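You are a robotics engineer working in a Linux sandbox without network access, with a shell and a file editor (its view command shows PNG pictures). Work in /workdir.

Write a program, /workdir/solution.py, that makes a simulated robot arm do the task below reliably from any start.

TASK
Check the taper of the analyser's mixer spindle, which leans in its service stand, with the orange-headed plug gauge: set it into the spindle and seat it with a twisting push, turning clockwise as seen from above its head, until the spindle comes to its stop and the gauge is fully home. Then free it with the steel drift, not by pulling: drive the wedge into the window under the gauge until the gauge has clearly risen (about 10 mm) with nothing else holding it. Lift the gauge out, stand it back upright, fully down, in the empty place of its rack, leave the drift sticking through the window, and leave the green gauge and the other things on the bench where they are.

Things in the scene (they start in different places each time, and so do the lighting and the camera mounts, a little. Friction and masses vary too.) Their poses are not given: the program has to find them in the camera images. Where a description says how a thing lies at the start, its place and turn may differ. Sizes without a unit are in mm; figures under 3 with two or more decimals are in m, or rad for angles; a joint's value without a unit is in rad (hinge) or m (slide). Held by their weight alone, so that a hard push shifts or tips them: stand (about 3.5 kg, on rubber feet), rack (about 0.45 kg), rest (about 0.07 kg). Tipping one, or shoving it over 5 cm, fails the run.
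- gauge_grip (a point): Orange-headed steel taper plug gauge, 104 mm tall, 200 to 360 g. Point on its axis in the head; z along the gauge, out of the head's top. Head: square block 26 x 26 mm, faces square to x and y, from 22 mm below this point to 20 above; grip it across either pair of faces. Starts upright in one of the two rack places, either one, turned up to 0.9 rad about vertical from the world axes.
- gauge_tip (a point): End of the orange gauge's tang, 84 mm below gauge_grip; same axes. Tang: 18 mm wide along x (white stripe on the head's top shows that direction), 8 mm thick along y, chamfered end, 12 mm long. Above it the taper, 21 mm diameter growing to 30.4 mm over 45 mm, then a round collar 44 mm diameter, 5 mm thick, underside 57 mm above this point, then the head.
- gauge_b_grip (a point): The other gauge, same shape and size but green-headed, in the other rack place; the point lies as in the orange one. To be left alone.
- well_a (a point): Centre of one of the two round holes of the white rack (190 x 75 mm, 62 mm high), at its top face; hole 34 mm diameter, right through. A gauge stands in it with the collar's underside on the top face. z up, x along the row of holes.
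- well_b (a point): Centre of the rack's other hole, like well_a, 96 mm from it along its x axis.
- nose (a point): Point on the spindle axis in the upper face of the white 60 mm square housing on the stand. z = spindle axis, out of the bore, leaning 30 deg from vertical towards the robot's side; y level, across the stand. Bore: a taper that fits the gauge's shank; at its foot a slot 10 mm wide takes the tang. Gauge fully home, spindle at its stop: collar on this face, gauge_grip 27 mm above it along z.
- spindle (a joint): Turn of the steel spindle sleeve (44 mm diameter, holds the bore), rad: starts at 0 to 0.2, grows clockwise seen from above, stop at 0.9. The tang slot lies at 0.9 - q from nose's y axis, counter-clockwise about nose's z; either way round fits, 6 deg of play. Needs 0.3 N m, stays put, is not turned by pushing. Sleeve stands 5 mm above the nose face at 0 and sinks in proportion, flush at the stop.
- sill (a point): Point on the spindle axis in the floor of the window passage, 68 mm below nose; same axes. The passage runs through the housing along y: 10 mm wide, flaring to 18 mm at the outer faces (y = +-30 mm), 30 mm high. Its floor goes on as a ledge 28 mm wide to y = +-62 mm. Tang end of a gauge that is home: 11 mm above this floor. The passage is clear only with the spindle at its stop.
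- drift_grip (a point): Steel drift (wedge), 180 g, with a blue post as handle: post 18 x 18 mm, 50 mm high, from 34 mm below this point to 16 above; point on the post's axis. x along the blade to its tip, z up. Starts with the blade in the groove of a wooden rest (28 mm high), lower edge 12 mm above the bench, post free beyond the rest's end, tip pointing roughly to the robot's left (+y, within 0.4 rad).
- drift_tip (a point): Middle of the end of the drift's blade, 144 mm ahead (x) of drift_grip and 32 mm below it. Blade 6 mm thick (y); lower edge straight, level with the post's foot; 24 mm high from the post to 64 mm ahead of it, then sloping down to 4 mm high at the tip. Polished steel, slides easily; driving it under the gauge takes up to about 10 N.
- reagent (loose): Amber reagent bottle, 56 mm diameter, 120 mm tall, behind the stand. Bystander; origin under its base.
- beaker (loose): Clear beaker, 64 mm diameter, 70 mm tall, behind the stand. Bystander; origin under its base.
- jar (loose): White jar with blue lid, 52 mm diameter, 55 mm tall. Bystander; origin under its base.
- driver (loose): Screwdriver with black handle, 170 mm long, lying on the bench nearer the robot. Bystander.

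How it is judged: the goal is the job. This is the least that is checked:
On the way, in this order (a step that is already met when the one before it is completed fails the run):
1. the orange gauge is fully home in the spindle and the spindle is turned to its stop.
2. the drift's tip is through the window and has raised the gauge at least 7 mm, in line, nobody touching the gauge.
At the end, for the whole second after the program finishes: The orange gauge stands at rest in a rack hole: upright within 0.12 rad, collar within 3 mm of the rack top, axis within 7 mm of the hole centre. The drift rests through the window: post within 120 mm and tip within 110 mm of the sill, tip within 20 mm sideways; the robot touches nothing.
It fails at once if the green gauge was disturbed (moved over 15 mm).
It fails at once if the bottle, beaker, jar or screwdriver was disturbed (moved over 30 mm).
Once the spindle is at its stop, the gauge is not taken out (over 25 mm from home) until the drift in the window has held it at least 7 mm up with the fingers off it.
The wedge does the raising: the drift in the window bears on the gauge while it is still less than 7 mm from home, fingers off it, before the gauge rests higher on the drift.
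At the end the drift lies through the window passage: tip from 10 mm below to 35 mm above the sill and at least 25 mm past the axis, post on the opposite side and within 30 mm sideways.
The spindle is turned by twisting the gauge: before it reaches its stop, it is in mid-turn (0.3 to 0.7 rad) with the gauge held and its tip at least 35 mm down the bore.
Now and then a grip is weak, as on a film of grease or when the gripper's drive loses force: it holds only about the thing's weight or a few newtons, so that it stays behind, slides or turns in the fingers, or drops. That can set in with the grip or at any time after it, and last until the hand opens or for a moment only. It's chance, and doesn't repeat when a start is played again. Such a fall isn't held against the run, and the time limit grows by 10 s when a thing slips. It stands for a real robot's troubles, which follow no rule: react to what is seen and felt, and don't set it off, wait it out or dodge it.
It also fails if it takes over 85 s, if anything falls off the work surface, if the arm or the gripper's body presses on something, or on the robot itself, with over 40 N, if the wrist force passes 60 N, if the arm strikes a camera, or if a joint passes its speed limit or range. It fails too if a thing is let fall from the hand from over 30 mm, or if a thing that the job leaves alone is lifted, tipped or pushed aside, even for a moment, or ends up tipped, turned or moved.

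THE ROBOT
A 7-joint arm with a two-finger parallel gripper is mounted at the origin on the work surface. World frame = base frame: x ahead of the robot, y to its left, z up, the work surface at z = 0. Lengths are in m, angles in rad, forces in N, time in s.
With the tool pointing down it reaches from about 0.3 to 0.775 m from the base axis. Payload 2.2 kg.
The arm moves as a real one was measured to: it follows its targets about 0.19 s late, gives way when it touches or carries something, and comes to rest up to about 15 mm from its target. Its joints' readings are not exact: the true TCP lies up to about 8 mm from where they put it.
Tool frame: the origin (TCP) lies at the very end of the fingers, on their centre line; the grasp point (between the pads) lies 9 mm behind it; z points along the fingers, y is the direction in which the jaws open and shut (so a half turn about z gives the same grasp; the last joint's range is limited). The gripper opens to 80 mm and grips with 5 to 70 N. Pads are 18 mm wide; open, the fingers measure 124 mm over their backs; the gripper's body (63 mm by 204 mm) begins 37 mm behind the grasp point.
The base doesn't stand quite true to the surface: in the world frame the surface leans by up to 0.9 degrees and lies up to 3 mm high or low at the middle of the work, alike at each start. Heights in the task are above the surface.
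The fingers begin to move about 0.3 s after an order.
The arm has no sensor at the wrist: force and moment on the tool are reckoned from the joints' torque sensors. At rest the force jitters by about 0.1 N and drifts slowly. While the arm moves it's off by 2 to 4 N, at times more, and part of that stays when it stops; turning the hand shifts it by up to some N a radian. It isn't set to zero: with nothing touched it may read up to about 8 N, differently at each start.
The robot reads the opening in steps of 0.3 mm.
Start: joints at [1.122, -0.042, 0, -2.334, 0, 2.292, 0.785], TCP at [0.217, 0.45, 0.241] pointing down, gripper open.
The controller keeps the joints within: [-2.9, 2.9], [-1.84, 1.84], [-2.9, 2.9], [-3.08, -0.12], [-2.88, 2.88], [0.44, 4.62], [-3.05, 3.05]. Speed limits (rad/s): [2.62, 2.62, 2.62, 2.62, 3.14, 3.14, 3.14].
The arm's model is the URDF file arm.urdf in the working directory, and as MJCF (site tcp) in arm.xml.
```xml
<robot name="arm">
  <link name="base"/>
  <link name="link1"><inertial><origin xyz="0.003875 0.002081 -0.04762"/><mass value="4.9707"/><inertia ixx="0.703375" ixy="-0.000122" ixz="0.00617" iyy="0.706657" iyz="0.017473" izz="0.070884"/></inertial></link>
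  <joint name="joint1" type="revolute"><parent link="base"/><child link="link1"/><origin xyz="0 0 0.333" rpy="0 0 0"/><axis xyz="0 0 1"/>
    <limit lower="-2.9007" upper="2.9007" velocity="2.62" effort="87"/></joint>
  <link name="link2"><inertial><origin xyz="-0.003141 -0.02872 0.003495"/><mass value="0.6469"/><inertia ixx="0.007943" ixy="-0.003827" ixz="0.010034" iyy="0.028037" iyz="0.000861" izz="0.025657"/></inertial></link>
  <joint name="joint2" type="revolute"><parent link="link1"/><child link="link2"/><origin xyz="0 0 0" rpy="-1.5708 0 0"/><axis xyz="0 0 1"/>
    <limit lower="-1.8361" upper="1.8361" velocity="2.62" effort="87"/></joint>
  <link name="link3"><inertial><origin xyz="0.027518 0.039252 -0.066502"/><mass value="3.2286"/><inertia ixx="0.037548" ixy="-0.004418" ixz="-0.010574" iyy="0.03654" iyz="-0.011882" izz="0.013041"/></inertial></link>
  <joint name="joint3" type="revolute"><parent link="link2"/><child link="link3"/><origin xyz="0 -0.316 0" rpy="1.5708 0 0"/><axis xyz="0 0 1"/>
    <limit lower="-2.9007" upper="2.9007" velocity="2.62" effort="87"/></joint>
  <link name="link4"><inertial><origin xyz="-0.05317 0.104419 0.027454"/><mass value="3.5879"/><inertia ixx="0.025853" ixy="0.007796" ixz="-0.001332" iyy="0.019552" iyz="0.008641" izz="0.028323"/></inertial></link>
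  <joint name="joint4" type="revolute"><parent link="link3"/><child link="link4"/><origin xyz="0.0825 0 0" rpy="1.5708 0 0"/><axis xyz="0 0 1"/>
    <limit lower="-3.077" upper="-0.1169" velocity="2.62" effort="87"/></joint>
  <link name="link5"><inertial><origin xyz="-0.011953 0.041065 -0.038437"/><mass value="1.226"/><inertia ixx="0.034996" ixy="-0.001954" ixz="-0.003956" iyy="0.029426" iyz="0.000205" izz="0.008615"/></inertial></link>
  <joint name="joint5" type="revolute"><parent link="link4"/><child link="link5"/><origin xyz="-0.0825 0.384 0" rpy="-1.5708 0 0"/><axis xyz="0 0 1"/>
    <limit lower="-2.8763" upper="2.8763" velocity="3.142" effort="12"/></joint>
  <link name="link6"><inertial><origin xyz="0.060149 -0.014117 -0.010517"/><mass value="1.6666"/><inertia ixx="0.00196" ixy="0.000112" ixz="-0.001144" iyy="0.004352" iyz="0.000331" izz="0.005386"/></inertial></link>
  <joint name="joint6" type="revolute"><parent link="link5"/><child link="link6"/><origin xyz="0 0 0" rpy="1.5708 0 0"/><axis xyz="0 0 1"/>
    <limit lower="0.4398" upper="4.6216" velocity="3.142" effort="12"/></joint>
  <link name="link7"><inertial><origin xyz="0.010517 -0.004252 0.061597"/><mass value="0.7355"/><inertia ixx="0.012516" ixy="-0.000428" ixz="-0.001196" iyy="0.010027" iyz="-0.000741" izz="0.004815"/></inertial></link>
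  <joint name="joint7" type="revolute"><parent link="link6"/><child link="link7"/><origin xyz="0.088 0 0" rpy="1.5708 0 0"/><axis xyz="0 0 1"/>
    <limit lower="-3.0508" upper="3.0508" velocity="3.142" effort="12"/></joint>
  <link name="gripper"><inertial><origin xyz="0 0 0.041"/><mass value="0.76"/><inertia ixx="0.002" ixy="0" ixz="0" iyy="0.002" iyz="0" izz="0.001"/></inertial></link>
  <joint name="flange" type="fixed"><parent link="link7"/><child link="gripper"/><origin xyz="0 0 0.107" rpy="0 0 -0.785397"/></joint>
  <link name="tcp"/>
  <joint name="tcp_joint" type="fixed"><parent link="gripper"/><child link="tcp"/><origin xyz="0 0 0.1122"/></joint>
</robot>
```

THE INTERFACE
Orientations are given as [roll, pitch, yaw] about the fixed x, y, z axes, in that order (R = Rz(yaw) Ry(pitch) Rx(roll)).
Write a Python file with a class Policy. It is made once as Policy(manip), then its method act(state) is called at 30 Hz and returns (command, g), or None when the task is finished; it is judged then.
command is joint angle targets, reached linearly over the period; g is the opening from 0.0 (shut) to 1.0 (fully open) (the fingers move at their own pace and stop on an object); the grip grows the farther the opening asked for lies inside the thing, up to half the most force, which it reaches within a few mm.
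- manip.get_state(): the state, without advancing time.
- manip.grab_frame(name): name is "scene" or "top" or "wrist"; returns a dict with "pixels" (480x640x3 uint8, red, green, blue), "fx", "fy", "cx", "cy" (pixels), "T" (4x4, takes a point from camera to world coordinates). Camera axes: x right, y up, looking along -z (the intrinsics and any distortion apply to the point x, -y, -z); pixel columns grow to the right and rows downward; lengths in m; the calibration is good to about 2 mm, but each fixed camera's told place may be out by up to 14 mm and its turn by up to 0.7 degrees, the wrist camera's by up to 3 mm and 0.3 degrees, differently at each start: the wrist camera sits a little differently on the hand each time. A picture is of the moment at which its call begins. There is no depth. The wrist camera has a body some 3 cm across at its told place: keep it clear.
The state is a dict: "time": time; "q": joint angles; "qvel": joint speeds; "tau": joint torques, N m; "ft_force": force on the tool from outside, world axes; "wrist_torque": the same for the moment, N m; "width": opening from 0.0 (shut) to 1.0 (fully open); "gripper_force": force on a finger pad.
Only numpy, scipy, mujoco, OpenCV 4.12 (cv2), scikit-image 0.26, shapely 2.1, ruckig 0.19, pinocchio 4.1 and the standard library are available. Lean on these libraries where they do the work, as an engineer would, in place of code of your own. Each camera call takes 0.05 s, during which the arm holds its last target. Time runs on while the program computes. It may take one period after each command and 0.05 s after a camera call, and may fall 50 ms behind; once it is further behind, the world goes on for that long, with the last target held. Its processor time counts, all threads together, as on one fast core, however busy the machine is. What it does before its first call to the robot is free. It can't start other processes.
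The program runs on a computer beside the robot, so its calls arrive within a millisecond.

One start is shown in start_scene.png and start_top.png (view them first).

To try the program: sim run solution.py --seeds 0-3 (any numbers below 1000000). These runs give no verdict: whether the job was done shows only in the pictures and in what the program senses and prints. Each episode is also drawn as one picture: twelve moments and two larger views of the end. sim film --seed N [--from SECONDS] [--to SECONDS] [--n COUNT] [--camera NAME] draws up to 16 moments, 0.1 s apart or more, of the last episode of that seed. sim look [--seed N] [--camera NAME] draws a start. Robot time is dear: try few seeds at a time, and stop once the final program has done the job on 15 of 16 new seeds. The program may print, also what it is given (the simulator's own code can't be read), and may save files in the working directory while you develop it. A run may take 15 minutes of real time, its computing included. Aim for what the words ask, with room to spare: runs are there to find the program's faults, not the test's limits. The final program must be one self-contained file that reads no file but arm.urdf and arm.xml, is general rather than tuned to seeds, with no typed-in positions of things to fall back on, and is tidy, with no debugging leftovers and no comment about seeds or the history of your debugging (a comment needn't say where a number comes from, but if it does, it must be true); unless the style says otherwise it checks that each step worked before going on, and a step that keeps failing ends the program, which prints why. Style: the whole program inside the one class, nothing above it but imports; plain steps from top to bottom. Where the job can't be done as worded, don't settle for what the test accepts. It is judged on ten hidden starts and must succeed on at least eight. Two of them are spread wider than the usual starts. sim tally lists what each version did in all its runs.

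View /workdir/start_scene.png

View /workdir/start_top.png

```bash
cd /workdir; ls -la; cat arm.xml; sim --help; nproc; free -g
```

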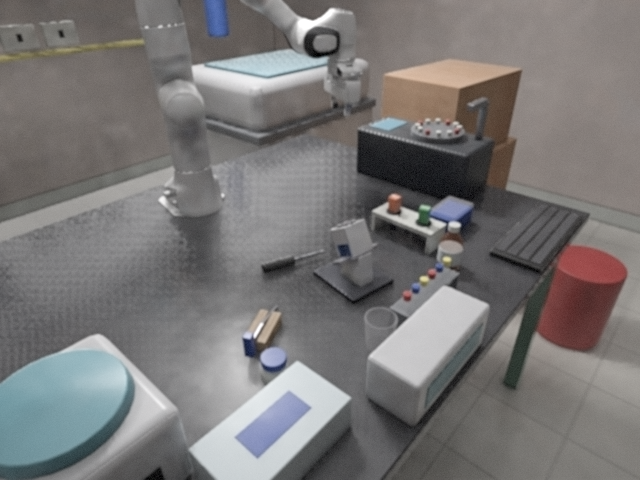

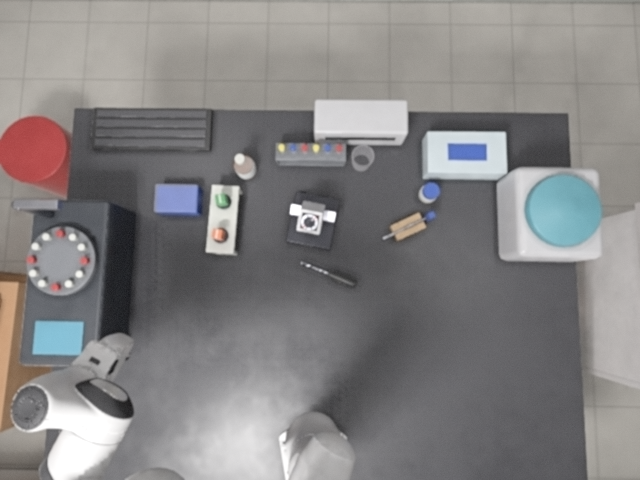

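```text
total 764
drwxr-xr-x  3 agent agent   4096 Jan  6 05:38 .
drwxr-xr-x 23 root  root    4096 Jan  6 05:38 ..
-rw-r--r--  1 agent agent   3568 Jan  1  1970 arm.urdf
-rw-r--r--  1 agent agent   2539 Jan  1  1970 arm.xml
drwxr-xr-x  2 agent agent   4096 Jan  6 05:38 pics
-rw-r--r--  1 agent agent 405902 Jan  1  1970 start_scene.png
-rw-r--r--  1 agent agent 349456 Jan  1  1970 start_top.png
<mujoco model="arm">
  <compiler angle="radian" eulerseq="XYZ"/>
  <worldbody>
    <body name="link1" pos="0 0 0.333" euler="0 0 0">
      <joint name="joint1" axis="0 0 1" range="-2.9007 2.9007" armature="0.254"/>
      <inertial pos="0.003875 0.002081 -0.04762" mass="4.9707" fullinertia="0.703375 0.706657 0.070884 -0.000122 0.00617 0.017473"/>
      <body name="link2" pos="0 0 0" euler="-1.5708 0 0">
        <joint name="joint2" axis="0 0 1" range="-1.8361 1.8361" armature="0.169"/>
        <inertial pos="-0.003141 -0.02872 0.003495" mass="0.6469" fullinertia="0.007943 0.028037 0.025657 -0.003827 0.010034 0.000861"/>
        <body name="link3" pos="0 -0.316 0" euler="1.5708 0 0">
          <joint name="joint3" axis="0 0 1" range="-2.9007 2.9007" armature="0.118"/>
          <inertial pos="0.027518 0.039252 -0.066502" mass="3.2286" fullinertia="0.037548 0.03654 0.013041 -0.004418 -0.010574 -0.011882"/>
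          <body name="link4" pos="0.0825 0 0" euler="1.5708 0 0">
            <joint name="joint4" axis="0 0 1" range="-3.077 -0.1169" armature="0.106"/>
            <inertial pos="-0.05317 0.104419 0.027454" mass="3.5879" fullinertia="0.025853 0.019552 0.028323 0.007796 -0.001332 0.008641"/>
            <body name="link5" pos="-0.0825 0.384 0" euler="-1.5708 0 0">
              <joint name="joint5" axis="0 0 1" range="-2.8763 2.8763" armature="0.0643"/>
              <inertial pos="-0.011953 0.041065 -0.038437" mass="1.226" fullinertia="0.034996 0.029426 0.008615 -0.001954 -0.003956 0.000205"/>
              <body name="link6" pos="0 0 0" euler="1.5708 0 0">
                <joint name="joint6" axis="0 0 1" range="0.4398 4.6216" armature="0.0464"/>
                <inertial pos="0.060149 -0.014117 -0.010517" mass="1.6666" fullinertia="0.00196 0.004352 0.005386 0.000112 -0.001144 0.000331"/>
                <body name="link7" pos="0.088 0 0" euler="1.5708 0 0">
                  <joint name="joint7" axis="0 0 1" range="-3.0508 3.0508" armature="0.0324"/>
                  <inertial pos="0.010517 -0.004252 0.061597" mass="0.7355" fullinertia="0.012516 0.010027 0.004815 -0.000428 -0.001196 -0.000741"/>
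                  <body name="gripper" pos="0 0 0.107" euler="0 0 -0.785397">
                    <inertial pos="0 0 0.041" mass="0.76" diaginertia="0.002 0.002 0.001"/>
                    <site name="tcp" pos="0 0 0.1122"/>
                  </body>
                </body>
              </body>
            </body>
          </body>
        </body>
      </body>
    </body>
  </worldbody>
</mujoco>usage: sim [-h] {run,look,film,tally} ...

positional arguments:
  {run,look,film,tally}

options:
  -h, --help            show this help message and exit
4
               total        used        free      shared  buff/cache   available
Mem:               7           0           6           0           0           7
Swap:              0           0           0
```

```bash
cd /workdir; sim run --help; sim look --help; sim film --help; sim tally --help; ls pics; python3 -c "import mujoco,sys;print(mujoco.__version__,sys.version)"; pip list 2>/dev/null
```

```bash
cd /workdir; sim look --seed 1 --camera wrist; sim look --seed 1 --camera top; sim look --seed 2 --camera top;  sim look --seed 3 --camera top; ls pics
```

```text
usage: sim run [-h] [--seeds SEEDS] [--film] program

positional arguments:
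  program

options:
  -h, --help     show this help message and exit
  --seeds SEEDS
  --film
usage: sim look [-h] [--seed SEED] [--camera CAMERA]

options:
  -h, --help       show this help message and exit
  --seed SEED
  --camera CAMERA
usage: sim film [-h] [--seed SEED] [--from START] [--to STOP] [--n N]
                [--camera CAMERA]

options:
  -h, --help       show this help message and exit
  --seed SEED
  --from START
  --to STOP
  --n N
  --camera CAMERA
usage: sim tally [-h] [program]

positional arguments:
  program

options:
  -h, --help  show this help message and exit
3.10.0 3.13.15 (main, Aug  5 2026, 12:25:43) [GCC 15.3.0]
```

```text
picture: /workdir/pics/look_1.png
picture: /workdir/pics/look_2.png
picture: /workdir/pics/look_3.png
picture: /workdir/pics/look_4.png
look_1.png
look_2.png
look_3.png
look_4.png
```

View /workdir/pics/look_1.png

View /workdir/pics/look_2.png

View /workdir/pics/look_3.png

View /workdir/pics/look_4.png

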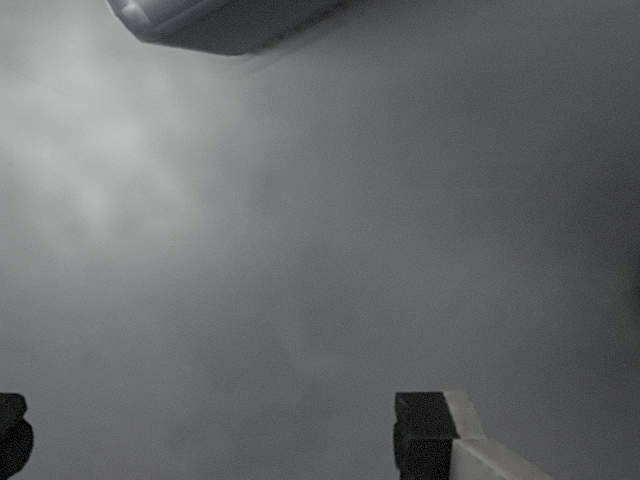

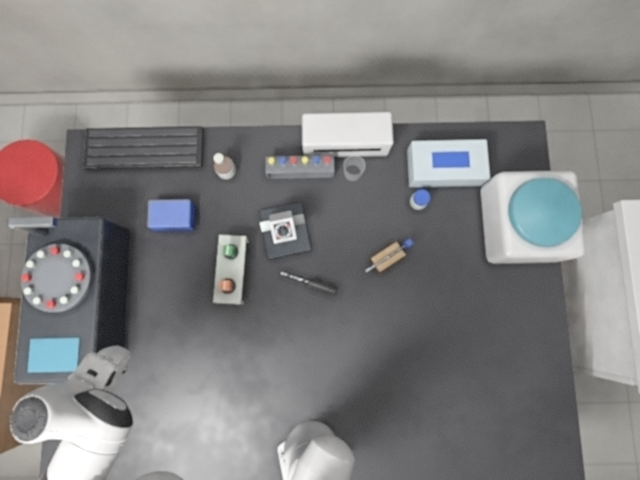

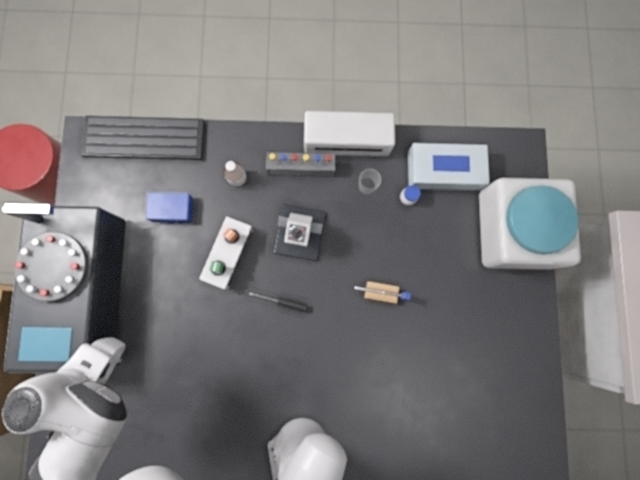

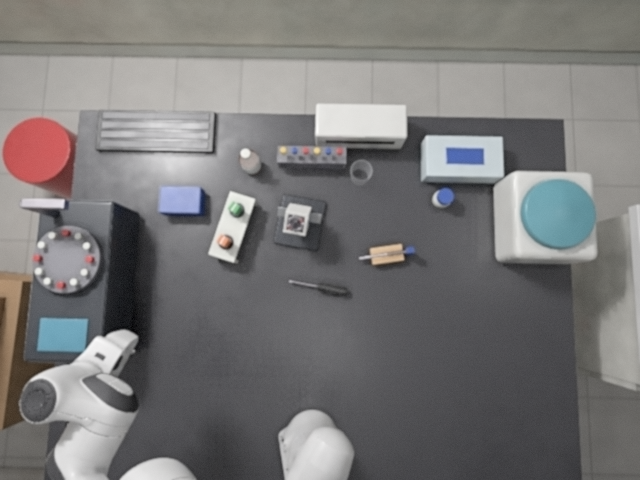

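```bash
cd /workdir; mkdir -p dev data; cat > dev/p0.py <<'E'
import numpy as np, pickle, time, mujoco
class Policy:
    def __init__(s, manip):
        s.m=manip
    def act(s, st):
        print(st)
        d={n:s.m.grab_frame(n) for n in ('top','scene','wrist')}
        d['st']=st
        pickle.dump(d,open('/workdir/data/p0_%d.pkl'%(time.time()*10),'wb'))
        np.set_printoptions(precision=4,suppress=True)
        for n in ('top','scene','wrist'): print(n,{k:v for k,v in d[n].items() if k!='pixels'})
        m=mujoco.MjModel.from_xml_path('arm.xml');D=mujoco.MjData(m);D.qpos[:]=st['q'];mujoco.mj_kinematics(m,D)
        T=np.eye(4);T[:3,:3]=D.site_xmat[0].reshape(3,3);T[:3,3]=D.site_xpos[0]
        print(T);print(np.linalg.inv(T)@d['wrist']['T'])
        return None
E
time sim run dev/p0.py --seeds 1-2; ls data
```

```text
seed 1: ran (1.45 s)
  peaks (forces smoothed over 0.04 s; joint_speed as a share of its limit): {'wrist_N': 0.02, 'joint_speed': 0.0}
  printed:
    {'time': 0.0, 'q': array([ 1.12190045e+00, -4.15044955e-02,  1.00639710e-04, -2.33598087e+00,
           -1.88897196e-06,  2.29242420e+00,  7.85398961e-01]), 'qvel': array([-9.58691802e-04,  3.65756241e-05,  1.29164499e-03,  9.73931090e-04,
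            9.56092968e-04,  1.31018759e-03,  3.44681218e-04]), 'tau': array([  0.74307399, -27.01146635,   0.78939455,  22.53966894,
             0.44396412,   2.90881546,  -0.09350863]), 'ft_force': array([-0.02786665, -2.90979683, -0.91981546]), 'wrist_torque': array([-0.13156393,  0.04618051, -0.16013781]), 'gripper_force': 0.0, 'width': 1.0000496894409936}
    top {'fx': 427.3709872334806, 'fy': 427.3709872334806, 'cx': 318.51509195443055, 'cy': 240.63104355193423, 'T': array([[-0.0197,  0.9882, -0.1516,  0.3762],
           [-0.9998, -0.0187,  0.0079, -0.0022],
           [ 0.005 ,  0.1517,  0.9884,  1.254 ],
           [ 0.    ,  0.    ,  0.    ,  1.    ]])}
    scene {'fx': 442.35488877564774, 'fy': 442.35488877564774, 'cx': 322.77125863765673, 'cy': 240.18105271775843, 'T': array([[ 0.7699, -0.3265,  0.5483,  1.1219],
           [ 0.6381,  0.3968, -0.6598, -0.6997],
           [-0.0021,  0.8579,  0.5139,  0.6283],
           [ 0.    ,  0.    ,  0.    ,  1.    ]])}
    wrist {'fx': 499.3413506988526, 'fy': 499.3413506988526, 'cx': 324.1335093349664, 'cy': 244.43100632335936, 'T': array([[ 0.9006,  0.4104,  0.1431,  0.2672],
           [-0.4346,  0.8498,  0.2983,  0.5035],
           [ 0.0008, -0.3309,  0.9437,  0.3331],
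           [ 0.    ,  0.    ,  0.    ,  1.    ]])}
    [[ 0.4339  0.901  -0.0009  0.2166]
     [ 0.901  -0.4339 -0.0018  0.4498]
     [-0.0021 -0.     -1.      0.2403]
     [ 0.      0.      0.      1.    ]]
    [[-0.0009  0.9444  0.3289  0.0702]
     [ 1.      0.0011 -0.0005  0.0223]
     [-0.0008  0.3289 -0.9444 -0.0929]
     [ 0.      0.      0.      1.    ]]
seed 2: ran (1.45 s)
  peaks (forces smoothed over 0.04 s; joint_speed as a share of its limit): {'wrist_N': 0.02, 'joint_speed': 0.0}
  printed:
    {'time': 0.0, 'q': array([ 1.12190354e+00, -4.15044170e-02,  1.02114878e-04, -2.33597880e+00,
           -4.38438268e-06,  2.29242604e+00,  7.85400489e-01]), 'qvel': array([ 7.08866179e-04,  4.86997057e-04,  7.49303352e-04, -8.25699092e-04,
            8.16732670e-04,  7.34165578e-04, -4.28267888e-06]), 'tau': array([ 4.10984637e-03, -2.80651059e+01, -7.51858227e-03,  2.26143000e+01,
            2.79103469e-01,  2.67098074e+00, -1.58358850e-02]), 'ft_force': array([-0.14206488, -0.3793335 , -3.21760988]), 'wrist_torque': array([ 0.14471867,  0.20915507, -0.03256517]), 'gripper_force': 0.0, 'width': 1.0000496894409936}
    top {'fx': 427.3709872334806, 'fy': 427.3709872334806, 'cx': 318.51509195443055, 'cy': 240.63104355193423, 'T': array([[ 0.0133,  0.9885, -0.1503,  0.3947],
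           [-0.9991,  0.019 ,  0.0366,  0.0111],
           [ 0.0391,  0.1497,  0.988 ,  1.2679],
           [ 0.    ,  0.    ,  0.    ,  1.    ]])}
    scene {'fx': 442.35488877564774, 'fy': 442.35488877564774, 'cx': 322.77125863765673, 'cy': 240.18105271775843, 'T': array([[ 0.7567, -0.3356,  0.5611,  1.1325],
           [ 0.6531,  0.428 , -0.6247, -0.6677],
           [-0.0305,  0.8392,  0.543 ,  0.6517],
           [ 0.    ,  0.    ,  0.    ,  1.    ]])}
    wrist {'fx': 499.3413506988526, 'fy': 499.3413506988526, 'cx': 324.1335093349664, 'cy': 244.43100632335936, 'T': array([[ 0.9006,  0.4104,  0.1431,  0.2672],
           [-0.4346,  0.8498,  0.2983,  0.5035],
           [ 0.0008, -0.3309,  0.9437,  0.3331],
           [ 0.    ,  0.    ,  0.    ,  1.    ]])}
    [[ 0.4339  0.901  -0.0009  0.2166]
     [ 0.901  -0.4339 -0.0018  0.4498]
     [-0.002   0.     -1.      0.2403]
     [ 0.      0.      0.      1.    ]]
    [[-0.0009  0.9444  0.3289  0.0702]
     [ 1.      0.0011 -0.0005  0.0223]
     [-0.0008  0.3289 -0.9444 -0.0929]
     [ 0.      0.      0.      1.    ]]
2 run
p0_17992139454.pkl

real	0m2.809s
user	0m0.030s
sys	0m0.009s
```

```bash
cd /workdir; for s in 4 5 6 7 8 9 10 11 12; do sim look --seed $s --camera top >/dev/null; done; python3 -c "
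import cv2,numpy as np
ims=[cv2.resize(cv2.imread(f'pics/look_{i}.png')[130:330,170:470],None,fx=2,fy=2,interpolation=cv2.INTER_CUBIC) for i in range(2,14)]
cv2.imwrite('data/v.png',np.vstack([np.hstack(ims[i:i+3]) for i in range(0,12,3)]))"; sim tally
```

View /workdir/data/v.png

```text
version 1, dev/p0.py: 2 runs, on seeds 1-2; peak wrist force 0 N, highest fall 0 mm, largest shift of a thing to be left alone 0 mm
The program as it stands hasn't run.
```

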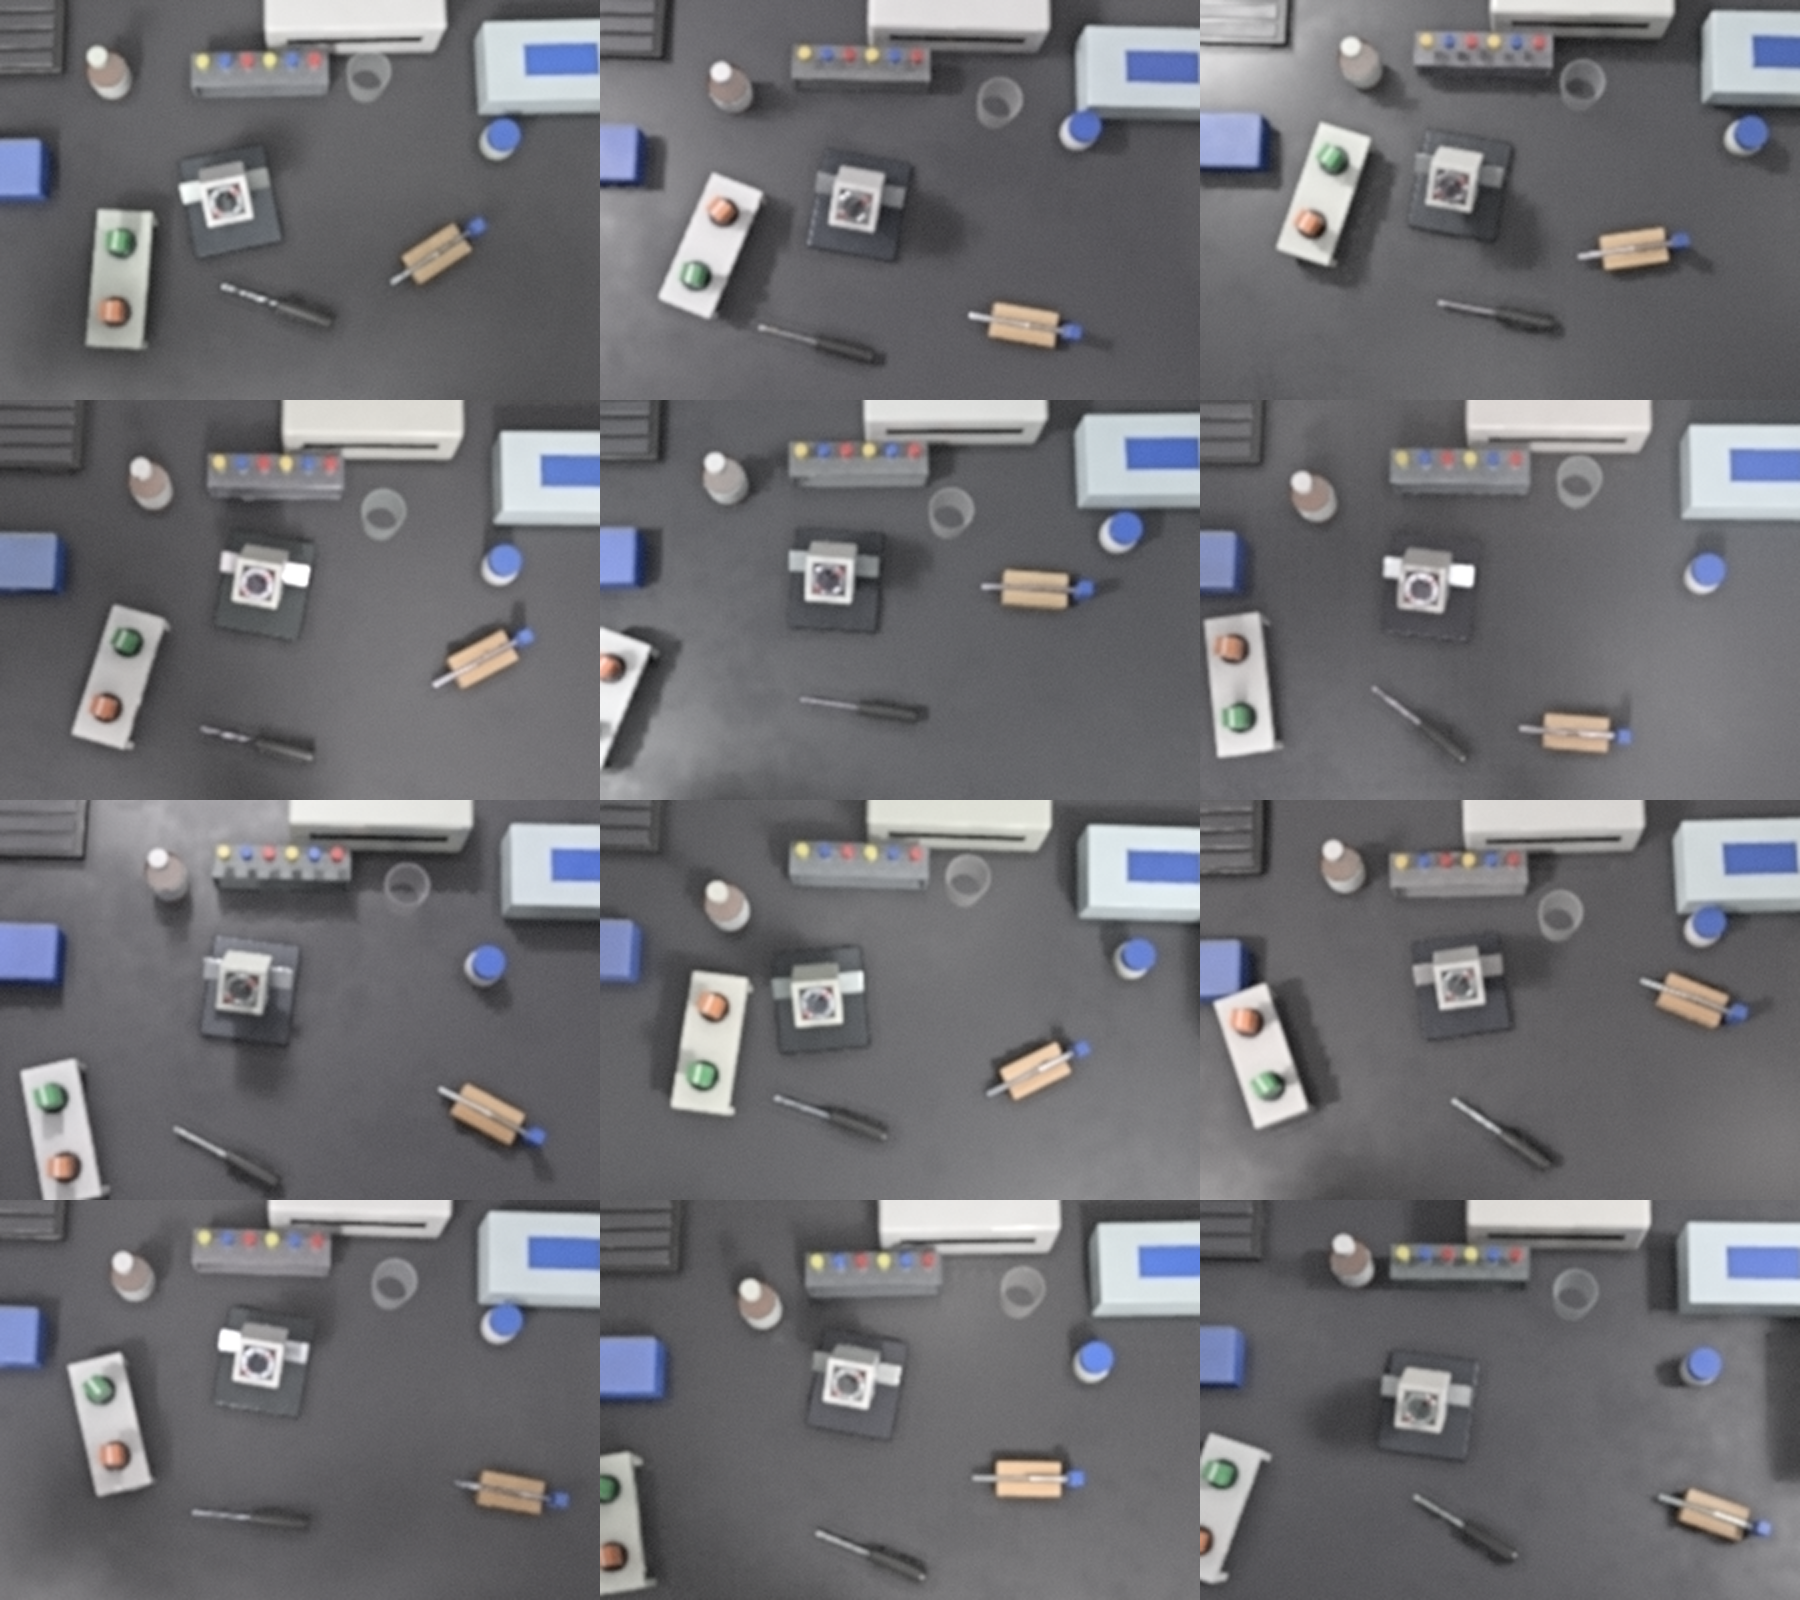

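```bash
cd /workdir; cat > dev/t.py <<'E'
import pickle,glob,numpy as np,cv2
d=pickle.load(open(glob.glob('data/p0*')[0],'rb'))
print(d['top']['T'][:3,3])
cv2.imwrite('data/v.png',np.hstack([cv2.resize(d[n]['pixels'][...,::-1],None,fx=1.5,fy=1.5,interpolation=cv2.INTER_CUBIC) for n in('top','scene')]))
def ray(f,u,v):
    return f['T'][:3,3],f['T'][:3,:3]@np.array([(u-f['cx'])/f['fx'],-(v-f['cy'])/f['fy'],-1])
for n,(u,v,z) in dict(o=(232,236,.109),g=(218,268,.109),n=(297,233,.14),p=(407,296,.062),o1=(228,286,.109),n1=(283,231,.14),p1=(409,243,.062)).items():
    o,r=ray(d['top'],u,v);print(n,o+r*(z-o[2])/r[2])
E
python3 dev/t.py
```

View /workdir/data/v.png

```text
[0.39473553 0.0111     1.26791519]
o [0.57930288 0.20442576 0.109     ]
g [0.49130233 0.23806381 0.109     ]
n [0.58588334 0.02712473 0.14      ]
p [ 0.42492684 -0.2857122   0.062     ]
o1 [0.44347112 0.20916648 0.109     ]
n1 [0.5905547  0.06458919 0.14      ]
p1 [ 0.57635575 -0.29423325  0.062     ]
```

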